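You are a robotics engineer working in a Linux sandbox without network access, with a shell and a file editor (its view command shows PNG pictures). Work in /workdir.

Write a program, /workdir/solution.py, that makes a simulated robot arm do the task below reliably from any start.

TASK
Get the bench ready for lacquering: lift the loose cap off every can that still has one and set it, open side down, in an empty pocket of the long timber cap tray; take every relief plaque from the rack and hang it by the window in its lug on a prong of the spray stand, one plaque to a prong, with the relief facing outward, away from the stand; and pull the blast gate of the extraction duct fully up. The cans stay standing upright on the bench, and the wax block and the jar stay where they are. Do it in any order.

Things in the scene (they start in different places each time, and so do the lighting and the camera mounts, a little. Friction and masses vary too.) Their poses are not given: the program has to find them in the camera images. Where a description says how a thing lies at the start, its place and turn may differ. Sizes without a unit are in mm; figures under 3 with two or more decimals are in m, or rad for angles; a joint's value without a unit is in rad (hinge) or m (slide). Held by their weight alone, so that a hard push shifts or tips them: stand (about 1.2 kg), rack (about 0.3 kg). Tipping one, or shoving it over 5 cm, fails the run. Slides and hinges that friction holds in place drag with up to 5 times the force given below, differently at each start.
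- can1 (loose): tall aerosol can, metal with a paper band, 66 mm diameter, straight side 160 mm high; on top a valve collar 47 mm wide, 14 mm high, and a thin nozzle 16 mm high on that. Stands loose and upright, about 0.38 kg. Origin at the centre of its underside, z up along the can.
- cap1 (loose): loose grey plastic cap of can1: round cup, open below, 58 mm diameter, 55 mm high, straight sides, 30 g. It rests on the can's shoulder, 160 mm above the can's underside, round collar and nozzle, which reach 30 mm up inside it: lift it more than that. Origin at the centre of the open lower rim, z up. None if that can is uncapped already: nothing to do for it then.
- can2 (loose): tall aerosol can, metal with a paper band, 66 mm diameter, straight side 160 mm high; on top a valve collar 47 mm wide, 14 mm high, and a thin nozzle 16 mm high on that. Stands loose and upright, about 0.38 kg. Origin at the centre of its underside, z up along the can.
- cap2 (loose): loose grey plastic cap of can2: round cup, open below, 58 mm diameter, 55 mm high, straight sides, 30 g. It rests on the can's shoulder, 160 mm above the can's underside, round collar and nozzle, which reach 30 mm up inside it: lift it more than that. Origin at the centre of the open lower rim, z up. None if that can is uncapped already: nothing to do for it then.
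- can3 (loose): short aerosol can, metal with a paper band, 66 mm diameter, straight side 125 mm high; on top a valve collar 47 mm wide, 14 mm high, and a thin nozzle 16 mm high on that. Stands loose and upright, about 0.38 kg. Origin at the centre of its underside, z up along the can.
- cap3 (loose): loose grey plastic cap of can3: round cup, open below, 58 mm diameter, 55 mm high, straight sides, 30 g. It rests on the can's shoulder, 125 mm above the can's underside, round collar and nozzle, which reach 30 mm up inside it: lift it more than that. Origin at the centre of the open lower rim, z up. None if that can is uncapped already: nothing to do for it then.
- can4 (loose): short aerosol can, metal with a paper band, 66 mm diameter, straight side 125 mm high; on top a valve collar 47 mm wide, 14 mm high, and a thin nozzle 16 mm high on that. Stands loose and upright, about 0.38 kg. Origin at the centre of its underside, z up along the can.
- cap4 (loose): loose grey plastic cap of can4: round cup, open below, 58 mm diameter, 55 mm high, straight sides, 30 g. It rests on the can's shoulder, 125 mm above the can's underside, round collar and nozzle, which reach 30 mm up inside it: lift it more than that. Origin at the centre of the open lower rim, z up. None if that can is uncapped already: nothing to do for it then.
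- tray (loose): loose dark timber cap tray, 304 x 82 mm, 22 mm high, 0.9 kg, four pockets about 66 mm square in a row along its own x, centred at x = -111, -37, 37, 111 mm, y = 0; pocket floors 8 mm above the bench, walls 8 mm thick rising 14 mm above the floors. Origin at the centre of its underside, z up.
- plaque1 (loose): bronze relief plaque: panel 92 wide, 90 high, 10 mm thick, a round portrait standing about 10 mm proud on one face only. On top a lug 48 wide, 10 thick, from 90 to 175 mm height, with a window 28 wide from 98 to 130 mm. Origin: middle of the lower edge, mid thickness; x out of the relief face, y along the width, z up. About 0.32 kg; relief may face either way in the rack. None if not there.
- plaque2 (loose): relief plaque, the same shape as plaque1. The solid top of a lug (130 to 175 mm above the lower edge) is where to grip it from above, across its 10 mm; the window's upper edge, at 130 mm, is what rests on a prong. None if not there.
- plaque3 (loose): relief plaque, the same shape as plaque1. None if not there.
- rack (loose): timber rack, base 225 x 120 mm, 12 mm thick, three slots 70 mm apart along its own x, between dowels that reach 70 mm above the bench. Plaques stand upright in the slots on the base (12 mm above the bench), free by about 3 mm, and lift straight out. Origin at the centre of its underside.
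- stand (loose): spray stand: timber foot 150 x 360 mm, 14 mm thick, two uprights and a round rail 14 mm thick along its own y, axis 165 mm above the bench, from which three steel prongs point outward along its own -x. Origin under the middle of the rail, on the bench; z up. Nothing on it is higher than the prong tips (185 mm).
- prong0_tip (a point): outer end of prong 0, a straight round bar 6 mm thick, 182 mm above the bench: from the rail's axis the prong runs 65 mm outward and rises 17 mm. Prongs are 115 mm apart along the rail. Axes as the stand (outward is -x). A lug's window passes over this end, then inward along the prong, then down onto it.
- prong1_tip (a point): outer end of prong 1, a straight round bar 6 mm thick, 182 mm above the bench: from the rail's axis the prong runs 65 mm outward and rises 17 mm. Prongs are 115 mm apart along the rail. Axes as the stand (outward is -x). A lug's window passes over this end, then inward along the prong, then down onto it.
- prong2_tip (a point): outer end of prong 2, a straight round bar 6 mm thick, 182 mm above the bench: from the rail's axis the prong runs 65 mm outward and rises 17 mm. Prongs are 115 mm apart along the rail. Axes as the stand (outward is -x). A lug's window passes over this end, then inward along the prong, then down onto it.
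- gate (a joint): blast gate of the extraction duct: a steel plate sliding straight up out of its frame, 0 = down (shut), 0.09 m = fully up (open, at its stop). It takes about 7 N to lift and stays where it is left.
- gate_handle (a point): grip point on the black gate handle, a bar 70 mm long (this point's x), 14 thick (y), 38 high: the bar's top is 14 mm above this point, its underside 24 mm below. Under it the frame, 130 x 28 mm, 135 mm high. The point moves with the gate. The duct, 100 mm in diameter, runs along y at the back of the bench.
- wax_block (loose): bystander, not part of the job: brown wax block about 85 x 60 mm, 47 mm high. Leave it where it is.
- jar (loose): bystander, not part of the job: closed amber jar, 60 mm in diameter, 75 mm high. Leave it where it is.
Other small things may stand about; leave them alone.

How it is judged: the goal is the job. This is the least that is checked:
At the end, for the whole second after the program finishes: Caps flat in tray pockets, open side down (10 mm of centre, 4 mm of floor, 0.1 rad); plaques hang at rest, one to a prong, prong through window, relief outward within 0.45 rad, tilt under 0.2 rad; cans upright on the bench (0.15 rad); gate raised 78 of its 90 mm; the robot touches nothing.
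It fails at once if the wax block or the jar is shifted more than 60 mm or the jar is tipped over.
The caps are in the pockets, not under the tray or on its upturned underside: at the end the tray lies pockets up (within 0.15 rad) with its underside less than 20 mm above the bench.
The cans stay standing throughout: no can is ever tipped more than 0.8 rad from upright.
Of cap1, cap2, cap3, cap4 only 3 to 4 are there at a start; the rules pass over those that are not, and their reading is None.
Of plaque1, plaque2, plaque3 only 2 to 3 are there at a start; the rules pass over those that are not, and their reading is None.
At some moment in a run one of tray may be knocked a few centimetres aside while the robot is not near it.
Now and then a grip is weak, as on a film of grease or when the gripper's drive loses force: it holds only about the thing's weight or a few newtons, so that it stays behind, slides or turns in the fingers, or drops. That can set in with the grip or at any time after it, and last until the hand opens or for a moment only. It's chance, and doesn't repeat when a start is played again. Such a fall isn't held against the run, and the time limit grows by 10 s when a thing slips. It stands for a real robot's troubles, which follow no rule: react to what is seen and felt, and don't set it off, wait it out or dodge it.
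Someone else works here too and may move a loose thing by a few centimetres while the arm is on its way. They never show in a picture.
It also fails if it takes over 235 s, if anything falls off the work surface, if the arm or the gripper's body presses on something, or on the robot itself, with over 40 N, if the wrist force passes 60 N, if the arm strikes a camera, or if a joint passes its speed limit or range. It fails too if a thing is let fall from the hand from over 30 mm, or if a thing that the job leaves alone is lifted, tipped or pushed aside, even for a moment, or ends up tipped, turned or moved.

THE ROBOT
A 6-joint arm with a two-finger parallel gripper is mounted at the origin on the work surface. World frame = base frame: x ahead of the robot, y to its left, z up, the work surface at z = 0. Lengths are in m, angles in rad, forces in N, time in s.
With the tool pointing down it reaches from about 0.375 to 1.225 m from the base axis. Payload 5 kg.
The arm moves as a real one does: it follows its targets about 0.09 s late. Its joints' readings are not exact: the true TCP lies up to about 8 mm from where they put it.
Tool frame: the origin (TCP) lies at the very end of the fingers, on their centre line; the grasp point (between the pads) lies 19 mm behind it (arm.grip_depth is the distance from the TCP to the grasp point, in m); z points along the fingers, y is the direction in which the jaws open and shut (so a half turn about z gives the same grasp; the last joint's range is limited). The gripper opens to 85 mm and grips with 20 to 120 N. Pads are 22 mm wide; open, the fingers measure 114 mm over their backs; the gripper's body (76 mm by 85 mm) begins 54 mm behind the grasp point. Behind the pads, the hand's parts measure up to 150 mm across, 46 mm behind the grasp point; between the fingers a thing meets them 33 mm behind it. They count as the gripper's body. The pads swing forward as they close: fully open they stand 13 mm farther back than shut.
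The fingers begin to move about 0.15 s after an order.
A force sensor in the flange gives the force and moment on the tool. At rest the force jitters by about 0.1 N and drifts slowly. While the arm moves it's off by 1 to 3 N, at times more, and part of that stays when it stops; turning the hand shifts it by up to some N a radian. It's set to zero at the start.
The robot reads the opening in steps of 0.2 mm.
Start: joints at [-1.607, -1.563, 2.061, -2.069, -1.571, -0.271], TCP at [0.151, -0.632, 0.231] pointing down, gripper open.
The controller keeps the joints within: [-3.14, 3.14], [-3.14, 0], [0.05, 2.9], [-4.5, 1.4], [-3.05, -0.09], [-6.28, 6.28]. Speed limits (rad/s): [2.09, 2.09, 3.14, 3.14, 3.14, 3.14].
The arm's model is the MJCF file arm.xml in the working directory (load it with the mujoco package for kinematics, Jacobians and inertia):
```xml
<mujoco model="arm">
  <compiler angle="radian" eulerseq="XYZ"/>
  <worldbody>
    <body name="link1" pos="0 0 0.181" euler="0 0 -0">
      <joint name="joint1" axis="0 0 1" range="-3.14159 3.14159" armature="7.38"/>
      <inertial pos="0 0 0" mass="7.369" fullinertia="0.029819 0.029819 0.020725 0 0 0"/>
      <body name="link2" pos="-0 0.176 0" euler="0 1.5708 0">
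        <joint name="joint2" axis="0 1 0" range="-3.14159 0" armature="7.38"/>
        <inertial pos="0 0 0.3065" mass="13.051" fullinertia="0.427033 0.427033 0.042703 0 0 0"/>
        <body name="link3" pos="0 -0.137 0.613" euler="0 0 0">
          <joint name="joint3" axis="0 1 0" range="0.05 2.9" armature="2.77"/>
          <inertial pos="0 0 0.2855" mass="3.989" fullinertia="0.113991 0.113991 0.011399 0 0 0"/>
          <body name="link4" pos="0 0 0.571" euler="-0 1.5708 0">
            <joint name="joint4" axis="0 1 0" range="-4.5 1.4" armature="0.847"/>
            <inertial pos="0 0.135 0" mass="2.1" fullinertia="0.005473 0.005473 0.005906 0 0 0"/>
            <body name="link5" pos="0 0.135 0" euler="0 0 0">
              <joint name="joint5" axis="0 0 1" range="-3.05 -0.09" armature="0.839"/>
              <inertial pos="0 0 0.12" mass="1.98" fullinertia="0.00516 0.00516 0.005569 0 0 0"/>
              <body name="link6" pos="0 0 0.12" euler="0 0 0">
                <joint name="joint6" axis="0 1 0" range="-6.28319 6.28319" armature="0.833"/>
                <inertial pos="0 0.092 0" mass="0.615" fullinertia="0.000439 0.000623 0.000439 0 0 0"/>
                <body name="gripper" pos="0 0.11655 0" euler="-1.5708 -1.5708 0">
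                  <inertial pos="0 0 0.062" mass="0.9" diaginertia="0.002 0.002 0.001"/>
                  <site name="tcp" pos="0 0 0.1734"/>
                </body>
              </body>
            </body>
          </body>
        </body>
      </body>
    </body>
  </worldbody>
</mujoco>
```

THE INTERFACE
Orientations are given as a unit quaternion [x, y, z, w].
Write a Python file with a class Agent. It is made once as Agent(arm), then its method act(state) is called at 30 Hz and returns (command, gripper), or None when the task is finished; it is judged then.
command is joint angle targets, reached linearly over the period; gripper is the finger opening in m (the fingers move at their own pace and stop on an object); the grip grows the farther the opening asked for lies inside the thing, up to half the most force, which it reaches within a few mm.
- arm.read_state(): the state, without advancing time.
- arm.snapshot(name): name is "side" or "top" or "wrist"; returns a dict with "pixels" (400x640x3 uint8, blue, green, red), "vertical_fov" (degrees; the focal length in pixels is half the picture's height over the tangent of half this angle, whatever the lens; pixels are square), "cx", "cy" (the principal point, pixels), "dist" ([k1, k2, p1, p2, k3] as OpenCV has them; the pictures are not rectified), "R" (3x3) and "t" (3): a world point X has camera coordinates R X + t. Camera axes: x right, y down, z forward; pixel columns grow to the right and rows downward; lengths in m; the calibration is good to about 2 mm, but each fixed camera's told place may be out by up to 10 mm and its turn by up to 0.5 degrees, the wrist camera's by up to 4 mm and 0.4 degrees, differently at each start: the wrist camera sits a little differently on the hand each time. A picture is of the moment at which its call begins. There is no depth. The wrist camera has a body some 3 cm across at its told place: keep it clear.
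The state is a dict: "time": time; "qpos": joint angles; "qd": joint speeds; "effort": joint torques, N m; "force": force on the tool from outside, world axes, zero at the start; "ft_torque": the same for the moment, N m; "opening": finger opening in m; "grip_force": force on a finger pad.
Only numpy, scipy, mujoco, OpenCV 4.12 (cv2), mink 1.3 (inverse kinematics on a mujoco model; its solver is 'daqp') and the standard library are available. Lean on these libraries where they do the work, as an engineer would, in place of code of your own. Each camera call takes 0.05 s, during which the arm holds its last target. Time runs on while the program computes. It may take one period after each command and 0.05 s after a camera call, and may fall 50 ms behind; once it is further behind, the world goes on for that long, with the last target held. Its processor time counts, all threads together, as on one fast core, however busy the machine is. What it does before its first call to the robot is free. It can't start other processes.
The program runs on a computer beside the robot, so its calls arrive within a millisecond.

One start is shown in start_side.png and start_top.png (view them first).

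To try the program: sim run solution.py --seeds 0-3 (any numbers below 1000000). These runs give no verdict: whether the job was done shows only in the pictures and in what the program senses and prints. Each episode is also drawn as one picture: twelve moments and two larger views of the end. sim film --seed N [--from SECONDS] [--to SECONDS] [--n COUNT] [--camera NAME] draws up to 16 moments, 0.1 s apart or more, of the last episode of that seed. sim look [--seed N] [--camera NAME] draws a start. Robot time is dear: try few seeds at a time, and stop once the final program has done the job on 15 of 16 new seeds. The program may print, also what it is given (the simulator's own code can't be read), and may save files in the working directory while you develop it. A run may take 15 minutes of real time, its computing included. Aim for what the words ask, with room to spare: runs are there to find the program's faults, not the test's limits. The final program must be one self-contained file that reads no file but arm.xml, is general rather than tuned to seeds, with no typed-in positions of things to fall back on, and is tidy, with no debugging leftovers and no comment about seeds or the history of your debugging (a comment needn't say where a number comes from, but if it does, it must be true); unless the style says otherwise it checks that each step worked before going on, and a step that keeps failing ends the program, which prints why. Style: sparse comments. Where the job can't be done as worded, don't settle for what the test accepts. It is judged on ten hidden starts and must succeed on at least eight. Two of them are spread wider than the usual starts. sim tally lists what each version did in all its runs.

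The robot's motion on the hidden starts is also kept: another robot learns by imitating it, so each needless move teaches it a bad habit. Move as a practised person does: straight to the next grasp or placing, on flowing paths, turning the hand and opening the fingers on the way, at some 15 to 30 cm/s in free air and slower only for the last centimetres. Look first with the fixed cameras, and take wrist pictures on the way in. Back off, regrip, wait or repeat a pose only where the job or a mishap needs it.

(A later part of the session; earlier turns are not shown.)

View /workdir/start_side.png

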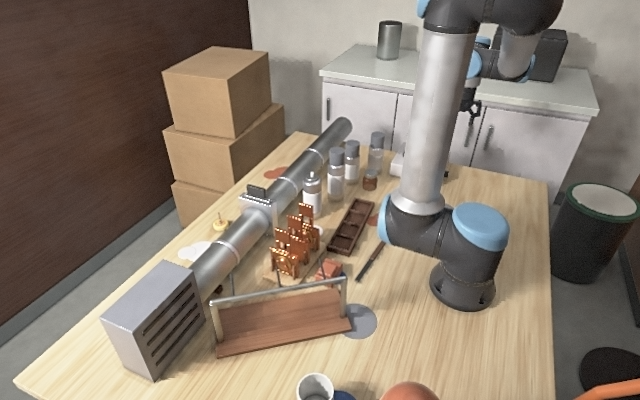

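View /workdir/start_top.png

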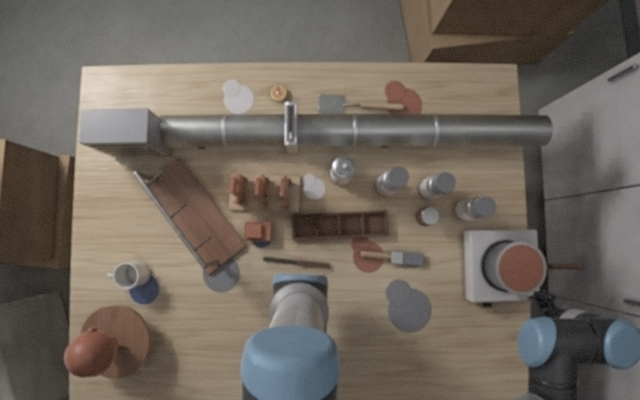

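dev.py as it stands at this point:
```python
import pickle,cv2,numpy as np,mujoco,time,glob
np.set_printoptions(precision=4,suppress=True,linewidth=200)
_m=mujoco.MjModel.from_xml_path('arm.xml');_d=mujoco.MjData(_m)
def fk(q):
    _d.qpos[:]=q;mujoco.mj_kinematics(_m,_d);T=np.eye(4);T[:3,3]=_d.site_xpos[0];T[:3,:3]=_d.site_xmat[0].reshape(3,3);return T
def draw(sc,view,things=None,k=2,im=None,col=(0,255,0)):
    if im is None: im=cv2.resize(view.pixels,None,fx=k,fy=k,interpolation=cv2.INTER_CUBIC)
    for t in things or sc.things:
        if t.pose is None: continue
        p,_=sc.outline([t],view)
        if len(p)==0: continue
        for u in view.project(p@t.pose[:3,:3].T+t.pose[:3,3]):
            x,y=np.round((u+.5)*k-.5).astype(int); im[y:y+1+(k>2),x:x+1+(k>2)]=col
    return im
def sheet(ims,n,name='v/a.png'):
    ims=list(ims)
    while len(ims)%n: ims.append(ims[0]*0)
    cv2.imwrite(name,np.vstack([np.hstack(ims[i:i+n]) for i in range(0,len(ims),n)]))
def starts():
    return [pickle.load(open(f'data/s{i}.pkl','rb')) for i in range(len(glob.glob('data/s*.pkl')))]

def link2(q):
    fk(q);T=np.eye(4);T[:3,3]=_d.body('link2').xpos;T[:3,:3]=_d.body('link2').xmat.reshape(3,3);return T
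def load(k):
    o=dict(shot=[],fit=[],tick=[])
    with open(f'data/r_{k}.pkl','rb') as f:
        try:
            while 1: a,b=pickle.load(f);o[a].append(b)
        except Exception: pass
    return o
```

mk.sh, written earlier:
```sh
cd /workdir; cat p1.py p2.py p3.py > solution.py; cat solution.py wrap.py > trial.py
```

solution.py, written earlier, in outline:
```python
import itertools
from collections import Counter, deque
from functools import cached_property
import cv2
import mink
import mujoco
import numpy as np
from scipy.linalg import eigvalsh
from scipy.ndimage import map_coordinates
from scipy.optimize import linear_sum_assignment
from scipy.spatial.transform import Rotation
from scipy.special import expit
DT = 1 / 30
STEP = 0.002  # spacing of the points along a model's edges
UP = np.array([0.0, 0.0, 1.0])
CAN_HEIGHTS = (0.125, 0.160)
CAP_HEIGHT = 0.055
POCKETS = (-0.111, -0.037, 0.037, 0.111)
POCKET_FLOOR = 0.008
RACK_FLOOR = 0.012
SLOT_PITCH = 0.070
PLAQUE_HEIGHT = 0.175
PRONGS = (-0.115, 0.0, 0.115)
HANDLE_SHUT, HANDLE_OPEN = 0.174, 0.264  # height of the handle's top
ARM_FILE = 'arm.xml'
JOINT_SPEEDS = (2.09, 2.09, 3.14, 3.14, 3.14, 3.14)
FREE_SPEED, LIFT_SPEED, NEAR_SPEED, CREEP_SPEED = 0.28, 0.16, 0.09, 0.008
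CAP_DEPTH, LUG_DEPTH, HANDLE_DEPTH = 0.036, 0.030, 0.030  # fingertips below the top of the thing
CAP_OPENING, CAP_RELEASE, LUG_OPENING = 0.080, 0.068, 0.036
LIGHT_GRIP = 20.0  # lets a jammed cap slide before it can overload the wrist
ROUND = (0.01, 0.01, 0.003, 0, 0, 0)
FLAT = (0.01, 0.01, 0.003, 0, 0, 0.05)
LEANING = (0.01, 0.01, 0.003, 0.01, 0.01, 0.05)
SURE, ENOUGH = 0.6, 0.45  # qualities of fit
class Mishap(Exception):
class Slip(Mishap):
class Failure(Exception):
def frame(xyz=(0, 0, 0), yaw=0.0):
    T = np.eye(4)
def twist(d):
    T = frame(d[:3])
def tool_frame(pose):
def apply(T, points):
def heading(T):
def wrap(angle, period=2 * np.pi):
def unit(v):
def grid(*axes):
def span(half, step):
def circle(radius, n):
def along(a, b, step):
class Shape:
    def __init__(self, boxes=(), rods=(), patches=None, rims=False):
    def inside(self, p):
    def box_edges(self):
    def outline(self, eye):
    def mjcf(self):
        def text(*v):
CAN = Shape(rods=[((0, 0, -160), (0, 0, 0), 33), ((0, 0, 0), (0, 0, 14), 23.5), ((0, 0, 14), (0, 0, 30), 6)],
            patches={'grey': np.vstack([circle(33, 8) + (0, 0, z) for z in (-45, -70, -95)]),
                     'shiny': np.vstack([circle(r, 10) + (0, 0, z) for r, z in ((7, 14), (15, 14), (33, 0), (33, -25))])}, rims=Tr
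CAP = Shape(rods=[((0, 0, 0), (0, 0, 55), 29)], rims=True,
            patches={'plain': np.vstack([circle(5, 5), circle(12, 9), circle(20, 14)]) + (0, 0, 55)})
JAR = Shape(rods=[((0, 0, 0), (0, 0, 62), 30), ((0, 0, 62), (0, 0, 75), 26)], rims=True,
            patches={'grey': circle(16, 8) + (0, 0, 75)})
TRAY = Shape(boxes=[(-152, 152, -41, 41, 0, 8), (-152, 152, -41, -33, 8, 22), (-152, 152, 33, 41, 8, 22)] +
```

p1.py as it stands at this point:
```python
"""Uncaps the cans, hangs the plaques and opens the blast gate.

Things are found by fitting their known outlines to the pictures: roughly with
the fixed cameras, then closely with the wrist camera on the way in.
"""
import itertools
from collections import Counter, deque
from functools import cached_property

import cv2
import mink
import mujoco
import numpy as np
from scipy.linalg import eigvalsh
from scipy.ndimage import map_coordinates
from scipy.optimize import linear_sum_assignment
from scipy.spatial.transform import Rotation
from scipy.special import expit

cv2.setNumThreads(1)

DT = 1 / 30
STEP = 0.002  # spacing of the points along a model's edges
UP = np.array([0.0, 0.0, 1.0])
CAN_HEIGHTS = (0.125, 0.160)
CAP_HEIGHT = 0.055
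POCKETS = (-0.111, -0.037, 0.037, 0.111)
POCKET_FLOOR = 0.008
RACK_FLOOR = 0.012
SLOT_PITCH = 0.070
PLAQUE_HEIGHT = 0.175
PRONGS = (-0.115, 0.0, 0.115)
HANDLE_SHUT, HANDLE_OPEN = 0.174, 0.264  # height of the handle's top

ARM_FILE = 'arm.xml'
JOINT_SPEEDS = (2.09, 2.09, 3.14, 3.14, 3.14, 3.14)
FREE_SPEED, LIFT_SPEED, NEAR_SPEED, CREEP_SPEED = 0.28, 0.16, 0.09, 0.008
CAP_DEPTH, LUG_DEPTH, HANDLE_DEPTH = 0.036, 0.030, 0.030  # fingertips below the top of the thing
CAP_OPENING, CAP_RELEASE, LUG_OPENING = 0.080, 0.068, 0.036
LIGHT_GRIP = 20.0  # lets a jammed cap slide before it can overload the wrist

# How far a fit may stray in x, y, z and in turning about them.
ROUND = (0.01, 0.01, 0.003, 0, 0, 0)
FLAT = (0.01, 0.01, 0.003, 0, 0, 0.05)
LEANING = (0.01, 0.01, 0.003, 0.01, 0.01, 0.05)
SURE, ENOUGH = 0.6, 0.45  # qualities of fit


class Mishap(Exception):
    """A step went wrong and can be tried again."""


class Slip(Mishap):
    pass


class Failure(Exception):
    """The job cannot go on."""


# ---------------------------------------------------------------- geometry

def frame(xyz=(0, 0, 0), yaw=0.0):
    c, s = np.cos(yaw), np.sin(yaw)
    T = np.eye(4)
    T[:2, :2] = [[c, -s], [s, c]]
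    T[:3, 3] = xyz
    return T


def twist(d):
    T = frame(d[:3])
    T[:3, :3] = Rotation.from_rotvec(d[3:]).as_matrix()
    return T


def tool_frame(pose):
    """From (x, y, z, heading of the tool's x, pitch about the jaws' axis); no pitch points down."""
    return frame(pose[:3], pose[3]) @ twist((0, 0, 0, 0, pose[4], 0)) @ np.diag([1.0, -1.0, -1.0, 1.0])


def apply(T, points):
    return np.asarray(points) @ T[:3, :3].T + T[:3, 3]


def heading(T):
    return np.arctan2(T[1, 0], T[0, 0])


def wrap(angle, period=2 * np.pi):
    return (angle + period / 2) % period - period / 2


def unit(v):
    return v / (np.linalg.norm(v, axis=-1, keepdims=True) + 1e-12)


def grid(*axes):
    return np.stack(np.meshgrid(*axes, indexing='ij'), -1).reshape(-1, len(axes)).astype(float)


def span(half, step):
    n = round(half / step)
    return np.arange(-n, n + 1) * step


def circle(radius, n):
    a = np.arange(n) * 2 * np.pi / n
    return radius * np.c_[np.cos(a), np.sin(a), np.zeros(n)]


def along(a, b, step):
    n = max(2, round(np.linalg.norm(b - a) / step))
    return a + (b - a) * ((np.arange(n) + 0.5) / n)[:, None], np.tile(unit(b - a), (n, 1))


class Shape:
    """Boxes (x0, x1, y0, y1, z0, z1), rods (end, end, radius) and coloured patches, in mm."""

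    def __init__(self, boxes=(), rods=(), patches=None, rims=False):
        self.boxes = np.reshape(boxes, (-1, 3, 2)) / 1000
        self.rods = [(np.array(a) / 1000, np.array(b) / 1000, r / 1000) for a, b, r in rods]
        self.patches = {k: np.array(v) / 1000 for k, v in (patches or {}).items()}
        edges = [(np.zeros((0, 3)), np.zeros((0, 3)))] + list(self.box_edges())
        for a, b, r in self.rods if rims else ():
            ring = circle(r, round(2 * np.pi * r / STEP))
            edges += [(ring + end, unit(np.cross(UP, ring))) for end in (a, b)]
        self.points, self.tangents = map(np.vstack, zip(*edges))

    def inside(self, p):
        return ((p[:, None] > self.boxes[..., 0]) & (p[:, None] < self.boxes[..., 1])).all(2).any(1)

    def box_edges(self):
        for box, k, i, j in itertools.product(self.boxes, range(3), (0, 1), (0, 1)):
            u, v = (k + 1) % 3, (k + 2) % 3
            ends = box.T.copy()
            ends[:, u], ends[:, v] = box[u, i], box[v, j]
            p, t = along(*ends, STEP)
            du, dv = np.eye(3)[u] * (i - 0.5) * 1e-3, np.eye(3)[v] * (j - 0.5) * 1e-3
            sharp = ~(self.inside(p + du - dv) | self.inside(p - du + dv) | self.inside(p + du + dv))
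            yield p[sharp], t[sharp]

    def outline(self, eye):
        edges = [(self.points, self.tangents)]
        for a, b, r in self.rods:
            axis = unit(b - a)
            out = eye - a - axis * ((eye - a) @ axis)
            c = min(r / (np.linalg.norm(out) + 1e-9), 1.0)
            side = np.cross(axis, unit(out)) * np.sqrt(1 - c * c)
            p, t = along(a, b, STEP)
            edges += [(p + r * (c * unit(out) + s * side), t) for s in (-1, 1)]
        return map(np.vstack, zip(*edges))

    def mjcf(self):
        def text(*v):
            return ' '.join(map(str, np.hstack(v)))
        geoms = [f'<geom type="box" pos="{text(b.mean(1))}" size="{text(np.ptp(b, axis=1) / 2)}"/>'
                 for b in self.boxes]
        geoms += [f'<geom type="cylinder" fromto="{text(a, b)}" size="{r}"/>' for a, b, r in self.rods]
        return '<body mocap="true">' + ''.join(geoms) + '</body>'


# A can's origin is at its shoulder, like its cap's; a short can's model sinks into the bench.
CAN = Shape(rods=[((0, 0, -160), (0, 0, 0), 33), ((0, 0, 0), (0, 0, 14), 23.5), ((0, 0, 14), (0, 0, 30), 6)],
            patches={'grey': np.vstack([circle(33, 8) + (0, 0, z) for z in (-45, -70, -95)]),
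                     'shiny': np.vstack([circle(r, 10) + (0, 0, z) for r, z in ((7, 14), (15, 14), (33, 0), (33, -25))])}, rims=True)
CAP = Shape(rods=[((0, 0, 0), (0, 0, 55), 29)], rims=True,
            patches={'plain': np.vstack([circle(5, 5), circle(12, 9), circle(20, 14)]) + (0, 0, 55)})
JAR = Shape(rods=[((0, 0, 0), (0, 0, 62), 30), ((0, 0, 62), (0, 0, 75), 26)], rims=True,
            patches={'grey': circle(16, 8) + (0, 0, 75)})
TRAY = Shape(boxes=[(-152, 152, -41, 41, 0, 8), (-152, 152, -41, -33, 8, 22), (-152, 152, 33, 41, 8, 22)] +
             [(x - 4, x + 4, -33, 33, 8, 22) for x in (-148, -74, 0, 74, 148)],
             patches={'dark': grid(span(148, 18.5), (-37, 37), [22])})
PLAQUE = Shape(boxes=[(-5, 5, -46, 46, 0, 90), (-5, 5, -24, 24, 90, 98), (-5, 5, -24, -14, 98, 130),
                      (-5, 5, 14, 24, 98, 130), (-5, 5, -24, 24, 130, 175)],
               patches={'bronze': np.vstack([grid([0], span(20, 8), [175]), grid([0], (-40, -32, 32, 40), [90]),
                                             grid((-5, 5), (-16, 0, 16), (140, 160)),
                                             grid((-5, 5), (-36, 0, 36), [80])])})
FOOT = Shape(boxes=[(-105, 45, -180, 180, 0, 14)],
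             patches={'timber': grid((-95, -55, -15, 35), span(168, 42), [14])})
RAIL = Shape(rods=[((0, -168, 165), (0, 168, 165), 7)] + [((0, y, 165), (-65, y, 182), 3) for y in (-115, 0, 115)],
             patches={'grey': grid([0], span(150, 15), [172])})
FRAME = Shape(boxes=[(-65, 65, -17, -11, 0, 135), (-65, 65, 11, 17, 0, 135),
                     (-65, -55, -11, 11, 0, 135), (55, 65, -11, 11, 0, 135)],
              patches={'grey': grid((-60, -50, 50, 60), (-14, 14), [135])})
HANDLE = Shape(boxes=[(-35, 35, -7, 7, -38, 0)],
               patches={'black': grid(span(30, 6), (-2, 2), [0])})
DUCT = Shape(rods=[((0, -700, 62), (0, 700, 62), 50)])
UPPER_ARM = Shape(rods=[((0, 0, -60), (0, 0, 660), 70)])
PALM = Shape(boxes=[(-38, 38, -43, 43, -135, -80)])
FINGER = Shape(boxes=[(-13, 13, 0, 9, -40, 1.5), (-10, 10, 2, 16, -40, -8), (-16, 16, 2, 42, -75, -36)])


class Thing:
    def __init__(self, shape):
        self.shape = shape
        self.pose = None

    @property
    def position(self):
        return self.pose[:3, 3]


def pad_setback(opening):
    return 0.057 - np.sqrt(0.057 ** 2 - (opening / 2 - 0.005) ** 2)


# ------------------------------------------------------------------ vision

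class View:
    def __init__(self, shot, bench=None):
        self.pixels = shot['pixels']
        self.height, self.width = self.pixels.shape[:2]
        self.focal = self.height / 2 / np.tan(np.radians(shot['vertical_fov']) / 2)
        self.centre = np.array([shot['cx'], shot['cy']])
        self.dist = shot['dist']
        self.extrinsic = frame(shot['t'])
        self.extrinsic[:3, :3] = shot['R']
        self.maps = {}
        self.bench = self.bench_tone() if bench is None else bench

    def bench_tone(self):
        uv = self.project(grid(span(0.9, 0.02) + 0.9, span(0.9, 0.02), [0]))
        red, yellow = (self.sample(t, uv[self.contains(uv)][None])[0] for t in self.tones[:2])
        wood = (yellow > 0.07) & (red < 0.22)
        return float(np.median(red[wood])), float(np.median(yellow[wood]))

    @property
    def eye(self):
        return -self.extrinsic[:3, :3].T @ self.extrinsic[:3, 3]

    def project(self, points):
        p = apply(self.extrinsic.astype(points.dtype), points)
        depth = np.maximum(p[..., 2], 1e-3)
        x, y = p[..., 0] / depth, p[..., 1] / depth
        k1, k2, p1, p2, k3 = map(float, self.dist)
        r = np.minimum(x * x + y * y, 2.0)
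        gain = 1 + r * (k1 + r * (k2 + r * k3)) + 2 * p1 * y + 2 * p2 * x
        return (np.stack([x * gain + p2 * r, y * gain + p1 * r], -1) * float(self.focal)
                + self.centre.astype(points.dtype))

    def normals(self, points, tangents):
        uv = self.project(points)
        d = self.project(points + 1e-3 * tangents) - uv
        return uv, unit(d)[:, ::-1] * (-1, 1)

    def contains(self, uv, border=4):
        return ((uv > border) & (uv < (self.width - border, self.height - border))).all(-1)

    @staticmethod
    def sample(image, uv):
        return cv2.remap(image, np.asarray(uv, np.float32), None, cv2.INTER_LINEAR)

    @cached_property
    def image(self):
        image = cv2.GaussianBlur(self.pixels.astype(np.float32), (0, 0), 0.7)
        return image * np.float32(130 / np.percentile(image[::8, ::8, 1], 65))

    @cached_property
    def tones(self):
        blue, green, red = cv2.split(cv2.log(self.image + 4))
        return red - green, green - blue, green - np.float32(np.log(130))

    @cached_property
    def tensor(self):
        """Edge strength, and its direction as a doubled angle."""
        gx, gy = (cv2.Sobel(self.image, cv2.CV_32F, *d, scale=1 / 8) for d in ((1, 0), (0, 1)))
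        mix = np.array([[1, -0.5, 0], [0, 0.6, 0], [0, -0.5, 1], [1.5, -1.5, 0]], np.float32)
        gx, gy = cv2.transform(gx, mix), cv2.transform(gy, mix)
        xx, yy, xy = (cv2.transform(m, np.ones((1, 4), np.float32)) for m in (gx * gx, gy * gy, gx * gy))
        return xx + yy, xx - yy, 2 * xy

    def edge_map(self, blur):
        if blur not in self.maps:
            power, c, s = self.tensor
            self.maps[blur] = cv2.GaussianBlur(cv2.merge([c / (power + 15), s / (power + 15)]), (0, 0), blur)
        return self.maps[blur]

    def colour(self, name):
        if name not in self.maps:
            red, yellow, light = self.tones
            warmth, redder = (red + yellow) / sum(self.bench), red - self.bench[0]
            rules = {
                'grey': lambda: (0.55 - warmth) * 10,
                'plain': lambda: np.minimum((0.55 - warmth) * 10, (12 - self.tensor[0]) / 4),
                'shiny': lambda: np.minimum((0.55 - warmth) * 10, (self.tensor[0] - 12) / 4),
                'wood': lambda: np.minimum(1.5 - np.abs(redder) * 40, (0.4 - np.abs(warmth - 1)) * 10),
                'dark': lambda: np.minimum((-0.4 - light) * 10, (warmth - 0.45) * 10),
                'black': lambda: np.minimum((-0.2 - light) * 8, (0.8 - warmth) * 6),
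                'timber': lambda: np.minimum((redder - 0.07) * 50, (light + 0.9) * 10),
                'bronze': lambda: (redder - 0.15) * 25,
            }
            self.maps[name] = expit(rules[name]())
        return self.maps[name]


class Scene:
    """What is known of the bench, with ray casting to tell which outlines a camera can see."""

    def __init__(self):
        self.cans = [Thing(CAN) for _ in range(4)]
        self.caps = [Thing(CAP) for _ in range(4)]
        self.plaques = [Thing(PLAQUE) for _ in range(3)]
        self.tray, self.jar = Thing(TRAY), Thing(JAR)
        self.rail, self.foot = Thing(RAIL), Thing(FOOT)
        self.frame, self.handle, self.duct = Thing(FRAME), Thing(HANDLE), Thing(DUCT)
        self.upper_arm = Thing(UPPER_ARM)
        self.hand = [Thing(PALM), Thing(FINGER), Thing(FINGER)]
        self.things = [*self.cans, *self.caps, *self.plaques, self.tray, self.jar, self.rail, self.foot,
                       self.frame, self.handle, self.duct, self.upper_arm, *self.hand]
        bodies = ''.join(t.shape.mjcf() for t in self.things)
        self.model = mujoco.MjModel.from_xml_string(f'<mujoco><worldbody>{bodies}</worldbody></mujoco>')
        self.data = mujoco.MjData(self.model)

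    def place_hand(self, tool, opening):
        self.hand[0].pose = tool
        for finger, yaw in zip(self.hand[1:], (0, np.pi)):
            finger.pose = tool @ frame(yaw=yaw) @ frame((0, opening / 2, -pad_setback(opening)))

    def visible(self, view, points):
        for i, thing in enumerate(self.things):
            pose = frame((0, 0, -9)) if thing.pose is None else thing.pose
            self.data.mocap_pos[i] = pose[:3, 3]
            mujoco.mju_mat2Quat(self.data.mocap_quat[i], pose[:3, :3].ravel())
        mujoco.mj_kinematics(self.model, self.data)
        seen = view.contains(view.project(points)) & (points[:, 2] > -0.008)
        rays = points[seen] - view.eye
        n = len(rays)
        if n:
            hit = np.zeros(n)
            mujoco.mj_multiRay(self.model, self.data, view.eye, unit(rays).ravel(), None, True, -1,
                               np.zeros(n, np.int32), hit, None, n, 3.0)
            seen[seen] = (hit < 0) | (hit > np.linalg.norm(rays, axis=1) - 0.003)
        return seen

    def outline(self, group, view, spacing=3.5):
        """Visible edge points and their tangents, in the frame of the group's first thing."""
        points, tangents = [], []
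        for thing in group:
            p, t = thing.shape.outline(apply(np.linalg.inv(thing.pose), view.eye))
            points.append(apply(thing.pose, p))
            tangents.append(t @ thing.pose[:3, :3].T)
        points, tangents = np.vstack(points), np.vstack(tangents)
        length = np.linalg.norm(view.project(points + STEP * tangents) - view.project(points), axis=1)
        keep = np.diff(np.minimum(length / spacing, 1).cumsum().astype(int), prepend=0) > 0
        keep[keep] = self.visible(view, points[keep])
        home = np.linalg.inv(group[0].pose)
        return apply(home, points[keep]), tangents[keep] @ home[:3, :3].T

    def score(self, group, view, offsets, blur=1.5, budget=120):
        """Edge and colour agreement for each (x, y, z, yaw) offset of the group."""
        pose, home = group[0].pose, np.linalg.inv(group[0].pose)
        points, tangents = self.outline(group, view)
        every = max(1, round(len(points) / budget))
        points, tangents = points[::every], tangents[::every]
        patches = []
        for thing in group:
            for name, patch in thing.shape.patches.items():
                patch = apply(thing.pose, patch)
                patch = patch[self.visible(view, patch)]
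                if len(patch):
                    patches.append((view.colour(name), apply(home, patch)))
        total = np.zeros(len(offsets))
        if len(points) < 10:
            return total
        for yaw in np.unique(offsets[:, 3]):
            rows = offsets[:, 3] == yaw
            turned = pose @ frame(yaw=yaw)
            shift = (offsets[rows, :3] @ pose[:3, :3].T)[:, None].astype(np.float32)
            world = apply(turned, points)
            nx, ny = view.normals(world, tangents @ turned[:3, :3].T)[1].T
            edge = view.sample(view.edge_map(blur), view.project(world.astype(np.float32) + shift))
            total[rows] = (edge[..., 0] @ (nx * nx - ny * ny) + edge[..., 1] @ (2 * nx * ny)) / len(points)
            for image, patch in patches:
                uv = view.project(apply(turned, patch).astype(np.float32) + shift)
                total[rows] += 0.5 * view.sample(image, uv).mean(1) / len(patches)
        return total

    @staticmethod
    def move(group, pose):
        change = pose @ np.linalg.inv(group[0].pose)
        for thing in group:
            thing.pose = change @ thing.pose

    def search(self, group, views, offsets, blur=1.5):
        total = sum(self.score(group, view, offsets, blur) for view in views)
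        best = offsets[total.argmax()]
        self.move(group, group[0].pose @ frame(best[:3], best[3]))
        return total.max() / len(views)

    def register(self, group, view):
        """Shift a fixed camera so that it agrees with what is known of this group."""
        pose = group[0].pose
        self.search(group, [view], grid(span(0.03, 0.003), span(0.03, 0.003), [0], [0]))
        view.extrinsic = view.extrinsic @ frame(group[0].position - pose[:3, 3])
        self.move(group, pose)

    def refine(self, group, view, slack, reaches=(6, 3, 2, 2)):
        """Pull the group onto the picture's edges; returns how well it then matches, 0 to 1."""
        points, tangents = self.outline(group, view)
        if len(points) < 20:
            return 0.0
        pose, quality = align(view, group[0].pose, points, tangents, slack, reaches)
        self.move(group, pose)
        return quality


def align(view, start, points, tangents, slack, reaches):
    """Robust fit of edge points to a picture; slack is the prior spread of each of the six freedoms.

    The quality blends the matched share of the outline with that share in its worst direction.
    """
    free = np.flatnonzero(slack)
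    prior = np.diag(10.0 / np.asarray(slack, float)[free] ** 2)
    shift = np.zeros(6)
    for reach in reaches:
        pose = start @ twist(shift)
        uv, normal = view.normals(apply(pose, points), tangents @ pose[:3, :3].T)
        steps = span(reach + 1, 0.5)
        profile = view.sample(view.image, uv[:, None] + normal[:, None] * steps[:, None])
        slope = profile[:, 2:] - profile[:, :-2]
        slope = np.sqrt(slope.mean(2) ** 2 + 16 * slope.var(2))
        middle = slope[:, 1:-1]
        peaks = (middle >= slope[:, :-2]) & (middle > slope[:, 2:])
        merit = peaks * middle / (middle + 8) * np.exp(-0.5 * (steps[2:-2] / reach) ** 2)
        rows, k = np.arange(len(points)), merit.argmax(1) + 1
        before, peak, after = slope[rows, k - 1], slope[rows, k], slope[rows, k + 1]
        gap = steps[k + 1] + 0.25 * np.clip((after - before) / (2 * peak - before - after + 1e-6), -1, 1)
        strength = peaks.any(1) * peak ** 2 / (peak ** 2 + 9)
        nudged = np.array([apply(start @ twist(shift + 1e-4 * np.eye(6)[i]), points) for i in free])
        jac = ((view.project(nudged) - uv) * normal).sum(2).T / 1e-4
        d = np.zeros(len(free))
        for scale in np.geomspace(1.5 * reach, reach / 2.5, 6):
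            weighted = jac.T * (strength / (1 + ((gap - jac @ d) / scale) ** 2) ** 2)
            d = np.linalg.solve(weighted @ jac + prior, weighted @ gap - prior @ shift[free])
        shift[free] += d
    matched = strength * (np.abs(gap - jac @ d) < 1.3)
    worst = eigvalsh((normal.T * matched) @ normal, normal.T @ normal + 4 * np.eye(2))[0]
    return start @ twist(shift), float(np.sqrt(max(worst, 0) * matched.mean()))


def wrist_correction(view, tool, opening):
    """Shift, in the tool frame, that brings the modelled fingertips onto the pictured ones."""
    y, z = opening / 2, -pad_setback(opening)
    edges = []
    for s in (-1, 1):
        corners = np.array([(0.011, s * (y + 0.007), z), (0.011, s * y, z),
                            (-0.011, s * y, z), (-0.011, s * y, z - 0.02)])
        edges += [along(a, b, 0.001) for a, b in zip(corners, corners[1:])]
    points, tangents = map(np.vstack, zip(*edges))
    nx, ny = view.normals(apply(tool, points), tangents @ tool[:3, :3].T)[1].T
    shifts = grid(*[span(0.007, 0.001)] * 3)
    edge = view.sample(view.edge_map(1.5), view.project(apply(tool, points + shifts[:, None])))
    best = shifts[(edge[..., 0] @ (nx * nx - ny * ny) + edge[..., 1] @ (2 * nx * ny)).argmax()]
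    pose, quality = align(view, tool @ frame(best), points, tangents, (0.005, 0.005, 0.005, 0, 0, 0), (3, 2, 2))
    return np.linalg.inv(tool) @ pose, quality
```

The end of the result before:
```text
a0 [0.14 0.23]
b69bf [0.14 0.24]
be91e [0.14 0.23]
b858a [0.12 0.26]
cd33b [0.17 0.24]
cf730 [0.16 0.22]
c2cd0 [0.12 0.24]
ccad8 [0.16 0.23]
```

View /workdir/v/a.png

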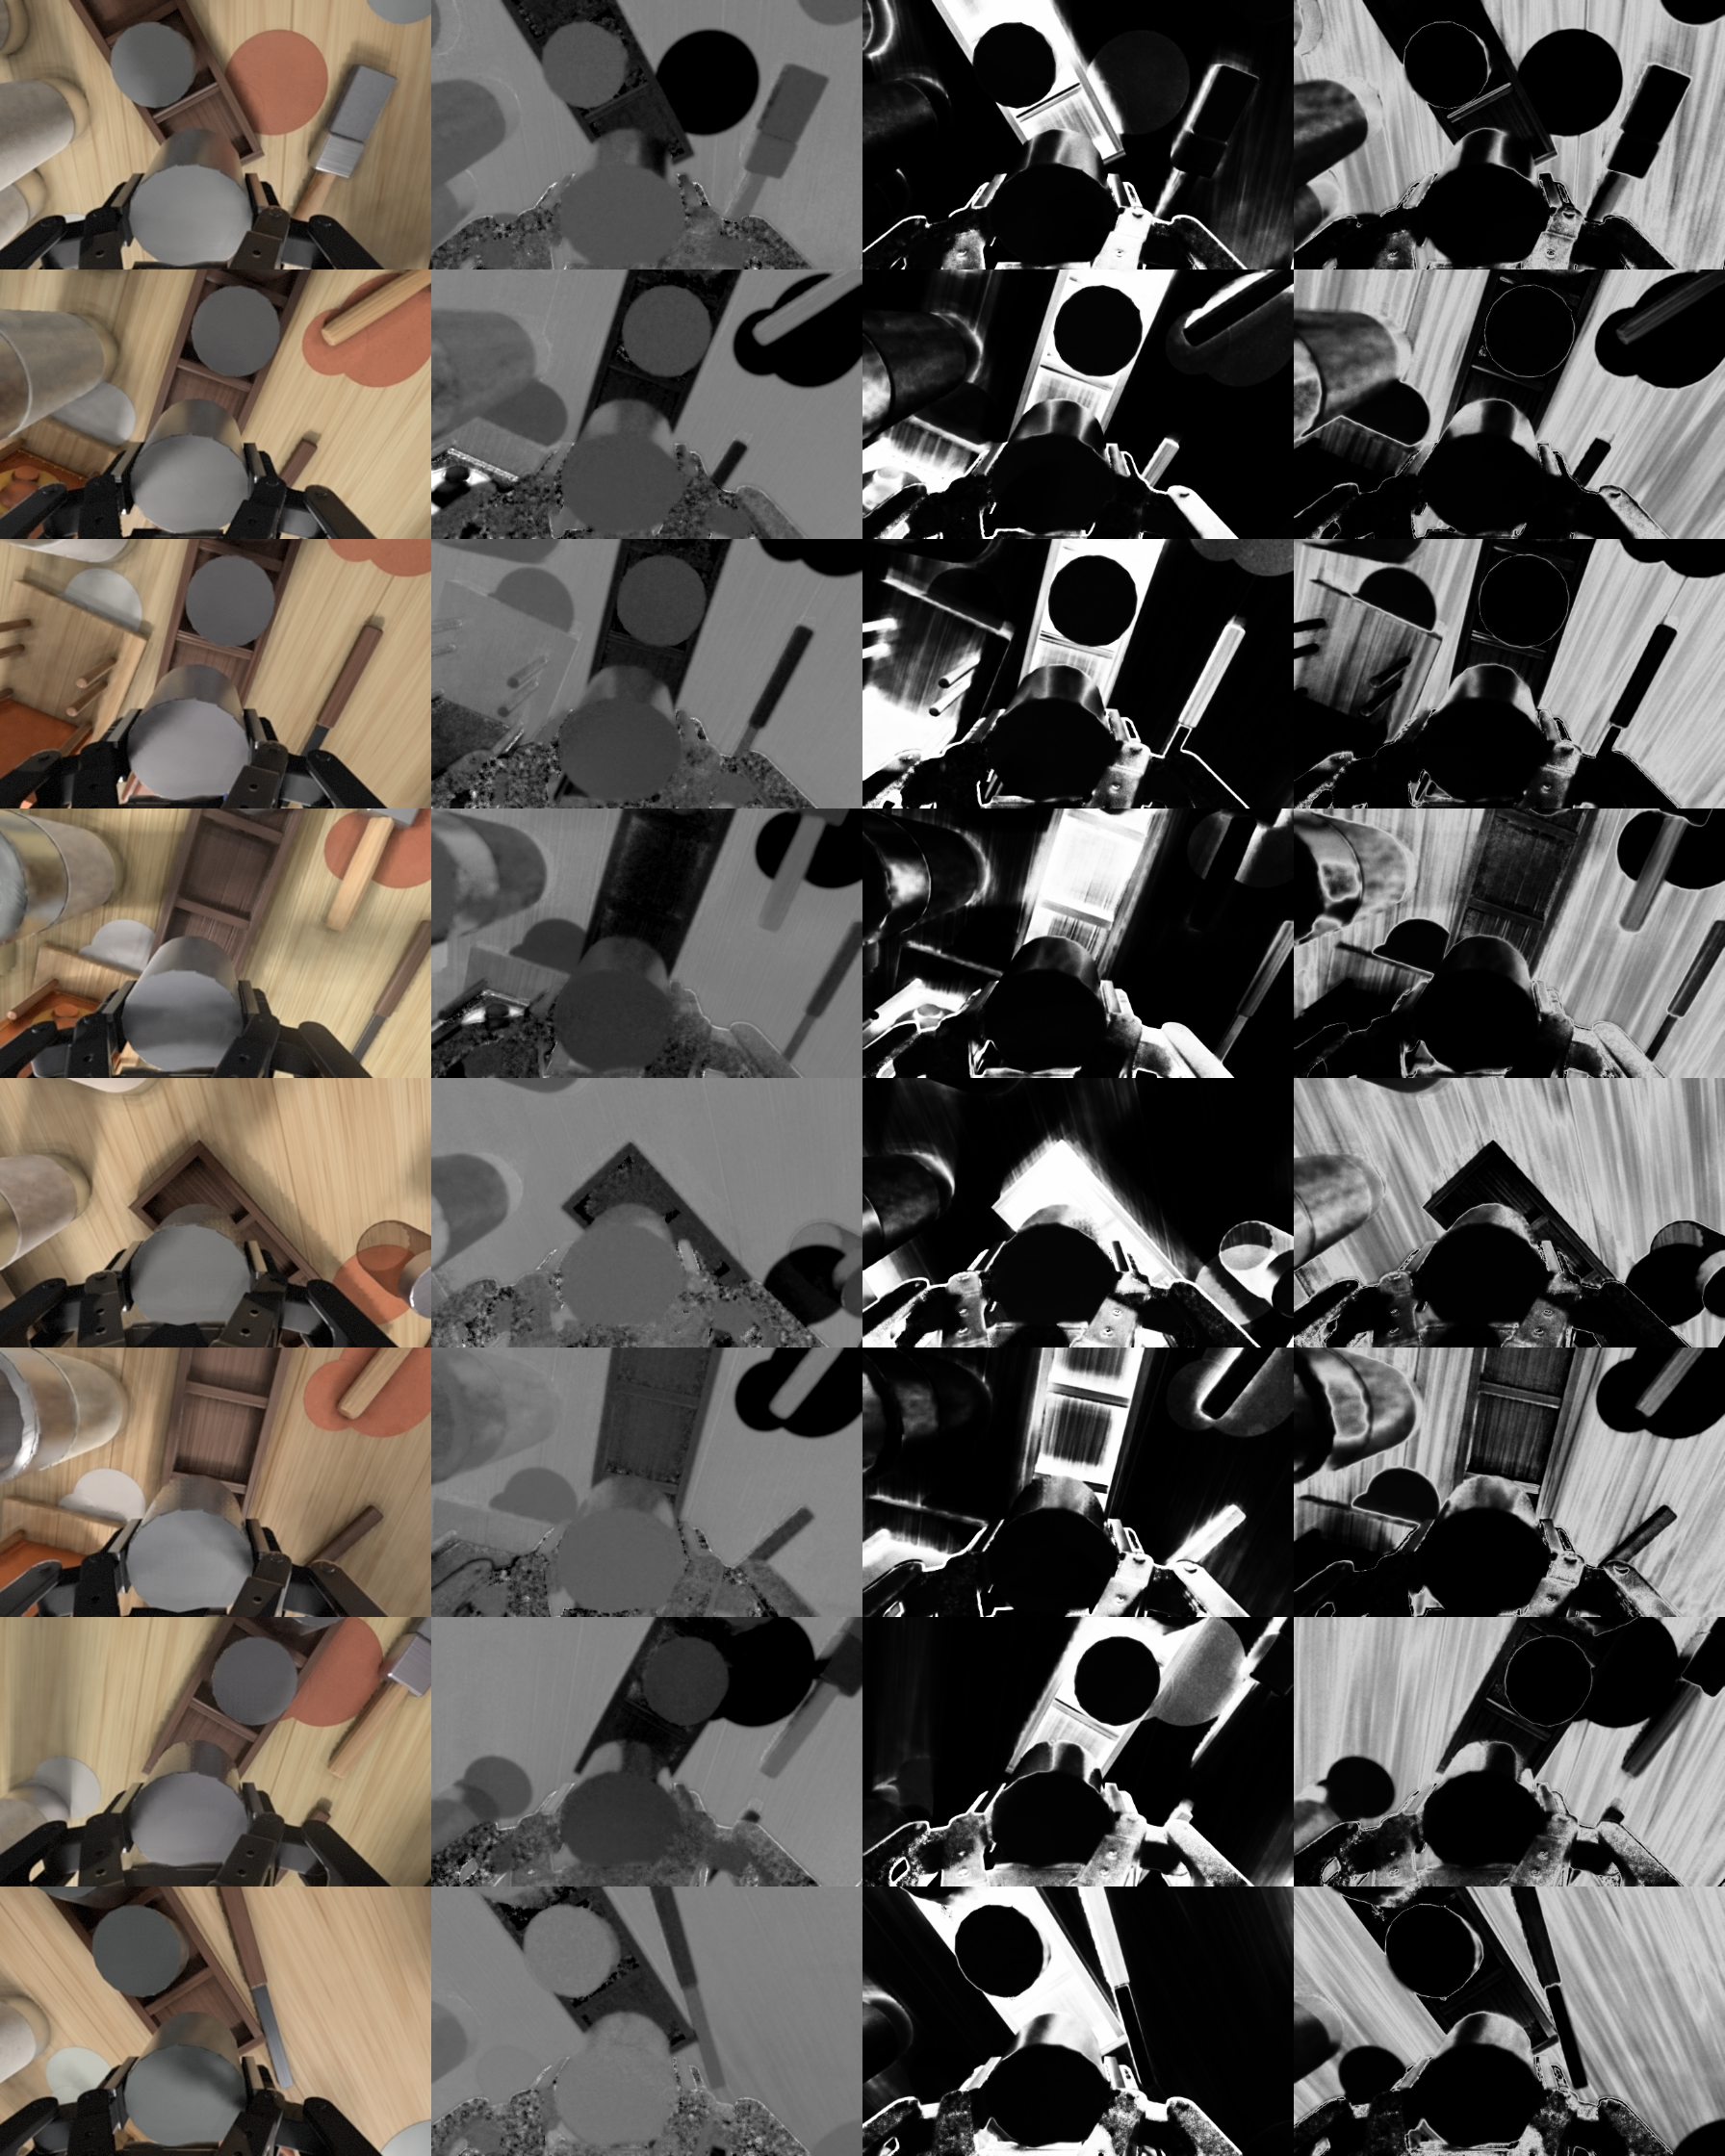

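```bash
cd /workdir && python - <<'E'
s=open('p1.py').read()
s=s.replace("""             patches={'dark': grid(span(148, 18.5), (-37, 37), [22])})""","""             patches={'brown': np.vstack([border(152 - d, 41 - d, 22) for d in (1.5, 4)]),
                      'bare': np.vstack([border(152 + d, 41 + d, 0) for d in (2, 5, 9)])})""")
s=s.replace("""def along(""","""def border(x, y, z):
    return np.vstack([grid(span(x - 15, 15), (-y, y), [z]), grid((-x, x), span(y - 5, 10), [z])])


def along(""")
s=s.replace("""                'dark': lambda""","""                'brown': lambda: (redder - yellow + self.bench[1] - 0.09) * 50,
                'bare': lambda: (yellow - self.bench[1] - redder + 0.09) * 50,
                'dark': lambda""")
s=s.replace("""            for image, patch in patches:
                uv = view.project(apply(turned, patch).astype(np.float32) + shift)
                total[rows] += 0.5 * view.sample(image, uv).mean(1) / len(patches)""","""            for image, patch, weight in patches:
                uv = view.project(apply(turned, patch).astype(np.float32) + shift)
                total[rows] += weight * view.sample(image, uv).mean(1)""")
s=s.replace("""                    patches.append((view.colour(name), apply(home, patch)))
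""","""                    patch = patch[::1 + 2 * len(patch) // budget]
                    patches.append((view.colour(name), apply(home, patch), thing.shape is TRAY))
        shared = sum(not own for _, _, own in patches)
        patches = [(image, patch, 0.8 if own else 0.5 / shared) for image, patch, own in patches]
""")
open('p1.py','w').write(s)
E
sh mk.sh; cat > t20.py <<'E'
from dev import *
from solution import *
import sys
sc=Scene();rng=np.random.default_rng(0);ims=[];T=[]
def fit(g,v,wide):
    t=time.process_time()
    if wide: sc.search(g,[v],grid(span(.05,.005),span(.05,.005),[0],span(.2,.1)),2.5);T.append(time.process_time()-t)
    t=time.process_time()
    s=sc.search(g,[v],grid(span(.012,.002),span(.012,.002),[0],span(.06,.03)),1.5);T.append(time.process_time()-t)
    return s,sc.refine(g,v,(.01,.01,.0015,0,0,.05),(3,2,2))
for k in ('a0','b69bf','be91e','b858a','cd33b','cf730','c2cd0','ccad8'):
    o=load(k);F={f['shot']:f for f in o['fit'] if f['nm']=='TRAY' and f['tool'] is not None}
    lev=np.median([f['poses'][11][2,3] for f in F.values()]) if k!='cf730' else 0
    for j,f in F.items():
        v=View(o['shot'][j]['shot'],f['bench']);v.extrinsic=f['ext']
        for th,p in zip(sc.things,f['poses']): th.pose=p
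        g=[sc.things[i] for i in f['g']];sc.tray.pose=sc.tray.pose.copy();sc.tray.pose[2,3]=lev;P0=sc.tray.pose
        s,q=fit(g,v,1);P=sc.tray.pose;e=[]
        if k in('cd33b','cf730') or j%3==0: ims.append(cv2.resize(draw(sc,v,g,k=1),None,fx=.6,fy=.6,interpolation=cv2.INTER_AREA))
        for n in range(8):
            wide=n>3;a=.04 if wide else .009
            sc.move(g,P@frame((*rng.uniform(-a,a,2),0),rng.uniform(-1,1)*(.15 if wide else .03)));s2,q2=fit(g,v,wide)
            pt=apply(np.linalg.inv(P),f['tool'][:3,3]*(1,1,0));d=np.linalg.norm(apply(sc.tray.pose,pt)-apply(P,pt))*1000
            e.append('%.0f'%d+('(%.2f %.2f)'%(s2,q2) if d>2.5 else ''))
        print(k,j,'z%.0f'%(f['tool'][2,3]*1000),'s%.2f q%.2f'%(s,q),(apply(np.linalg.inv(P0),P[:3,3])*1000).round(0),*e)
print(np.percentile(T,[25,50,90]));sheet(ims[:30],5)
E
python t20.py
```

View /workdir/v/a.png

```text
a0 7 z181 s1.87 q0.42 [-0. -9. -0.] 8(1.85 0.28) 1 0 0 62(0.00 0.00) 45(2.13 0.62) 45(2.09 0.61) 45(2.07 0.62)
a0 8 z104 s1.96 q0.77 [ 0. -0. -1.] 0 0 0 0 0 0 0 0
a0 13 z209 s1.97 q0.78 [ 0. -0. -1.] 1 1 1 3(2.19 0.47) 1 1 1 73(1.96 0.76)
a0 14 z105 s1.83 q0.74 [ 0.  0. -1.] 0 0 10(2.04 0.46) 0 0 24(1.82 0.31) 0 8(1.88 0.51)
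a0 19 z198 s2.51 q0.87 [ 0. -0. -1.] 1 1 1 1 1 1 1 1
a0 20 z108 s2.26 q0.69 [ 1. -0. -1.] 0 1 1 1 1 0 1 1
b69bf 7 z98 s2.17 q0.88 [-0. -0.  0.] 0 0 0 0 0 0 0 0
b69bf 8 z84 s2.16 q0.80 [0. 0. 1.] 0 0 0 0 0 0 0 0
b69bf 14 z98 s2.67 q0.88 [-0. -0.  0.] 0 0 0 0 0 0 0 0
b69bf 19 z202 s2.65 q0.82 [ 0. -0. -0.] 0 0 0 0 0 0 0 0
b69bf 20 z96 s2.64 q0.70 [ 1. -0.  1.] 0 0 0 0 72(2.34 0.59) 0 72(2.33 0.59) 0
be91e 7 z96 s2.06 q0.86 [0. 9. 0.] 0 0 0 0 0 17(1.13 0.26) 29(1.08 0.31) 29(1.28 0.38)
be91e 8 z82 s2.11 q0.75 [-0.  2.  1.] 0 0 0 0 0 0 0 0
be91e 14 z97 s2.54 q0.77 [0. 0. 0.] 0 0 0 0 0 0 0 0
be91e 20 z96 s2.68 q0.72 [0. 0. 0.] 0 0 0 0 0 0 0 66(2.14 0.45)
be91e 26 z97 s2.60 q0.72 [ 0. -0.  0.] 0 0 0 0 0 0 0 0
b858a 7 z97 s1.97 q0.72 [-0. -0.  0.] 0 0 0 0 0 0 0 0
b858a 8 z88 s1.97 q0.58 [-0. -0.  0.] 0 0 1 1 0 1 1 0
b858a 14 z98 s2.58 q0.80 [0. 0. 0.] 0 0 0 0 0 0 0 0
b858a 20 z202 s2.49 q0.71 [1. 0. 0.] 0 0 0 0 0 0 0 0
b858a 21 z96 s1.91 q0.75 [-0.  0. -1.] 0 0 0 0 0 0 0 35(1.77 0.23)
cd33b 7 z97 s2.10 q0.87 [-9.  0.  1.] 0 0 0 0 0 0 0 0
cd33b 9 z91 s2.11 q0.86 [-8.  0.  1.] 0 0 0 0 0 0 0 0
cf730 6 z97 s1.88 q0.59 [-1. 11.  0.] 0 0 1 1 0 0 0 0
cf730 7 z87 s1.84 q0.71 [-1.  8. -0.] 1 0 0 1 0 0 0 0
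cf730 9 z96 s1.92 q0.84 [9. 6. 1.] 0 0 0 0 0 0 0 0
cf730 10 z82 s1.89 q0.62 [9. 6. 2.] 2 0 2 0 8(1.94 0.59) 8(1.92 0.60) 22(1.82 0.24) 2
cf730 11 z82 s1.90 q0.53 [9. 5. 1.] 0 3(2.04 0.72) 9(1.96 0.61) 2 23(1.84 0.24) 2 2 2
cf730 12 z86 s1.92 q0.79 [8. 1. 3.] 1 1 1 1 18(1.80 0.42) 22(1.77 0.26) 1 66(1.94 0.66)
cf730 13 z82 s1.90 q0.59 [1. 4. 2.] 8(1.99 0.74) 8(1.99 0.74) 8(2.03 0.74) 2 8(2.01 0.74) 8(1.94 0.74) 61(1.79 0.32) 21(1.78 0.48)
cf730 14 z83 s2.05 q0.78 [8. 0. 2.] 0 0 1 0 1 8(2.03 0.71) 1 1
cf730 16 z67 s1.95 q0.52 [-1. -0.  2.] 2 1 2 8(2.00 0.76) 2 46(1.93 0.23) 8(2.00 0.58) 39(1.92 0.25)
cf730 17 z81 s2.02 q0.70 [8. 0. 2.] 1 1 1 8(2.05 0.70) 1 1 74(1.97 0.76) 1
cf730 19 z83 s1.99 q0.68 [8. 0. 2.] 1 1 1 1 50(1.88 0.27) 1 8(2.04 0.69) 1
cf730 21 z122 s1.89 q0.81 [ 8. -0.  2.] 1 1 1 1 54(1.86 0.41) 66(1.86 0.69) 1 1
cf730 22 z119 s1.89 q0.81 [ 8. -0.  2.] 1 1 1 8(1.97 0.62) 57(1.87 0.39) 1 22(1.85 0.29) 1
c2cd0 7 z97 s2.02 q0.78 [-0.  0. -0.] 0 0 0 0 0 0 0 0
c2cd0 8 z88 s1.99 q0.77 [-0.  0. -0.] 0 0 0 0 0 0 0 0
c2cd0 14 z94 s2.49 q0.80 [-0.  0. -0.] 0 0 0 0 17(1.99 0.24) 0 0 0
c2cd0 20 z96 s2.38 q0.63 [0. 0. 0.] 0 0 0 0 0 0 4(2.15 0.34) 0
c2cd0 26 z174 s2.47 q0.70 [-0.  0.  0.] 0 0 0 0 0 0 0 0
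c2cd0 27 z97 s2.40 q0.60 [0. 0. 0.] 0 0 0 0 1 0 0 74(2.31 0.56)
ccad8 7 z93 s2.14 q0.93 [-0. -0.  0.] 0 0 0 0 0 0 0 0
ccad8 12 z96 s2.31 q0.78 [-1.  1. -1.] 0 0 0 0 0 0 0 0
ccad8 13 z91 s2.32 q0.72 [-0.  0.  0.] 0 0 0 0 0 0 0 0
ccad8 18 z95 s2.39 q0.59 [ 1. -0.  1.] 3(2.18 0.40) 4(2.14 0.34) 1 8(2.09 0.38) 1 3(2.19 0.39) 1 71(2.08 0.34)
ccad8 24 z179 s2.50 q0.74 [ 0.  0. -0.] 0 0 0 0 0 0 0 0
ccad8 25 z94 s2.49 q0.59 [ 0. -0.  0.] 2 2 7(2.09 0.36) 0 0 0 0 74(2.24 0.51)
[0.019  0.0257 0.0569]
```

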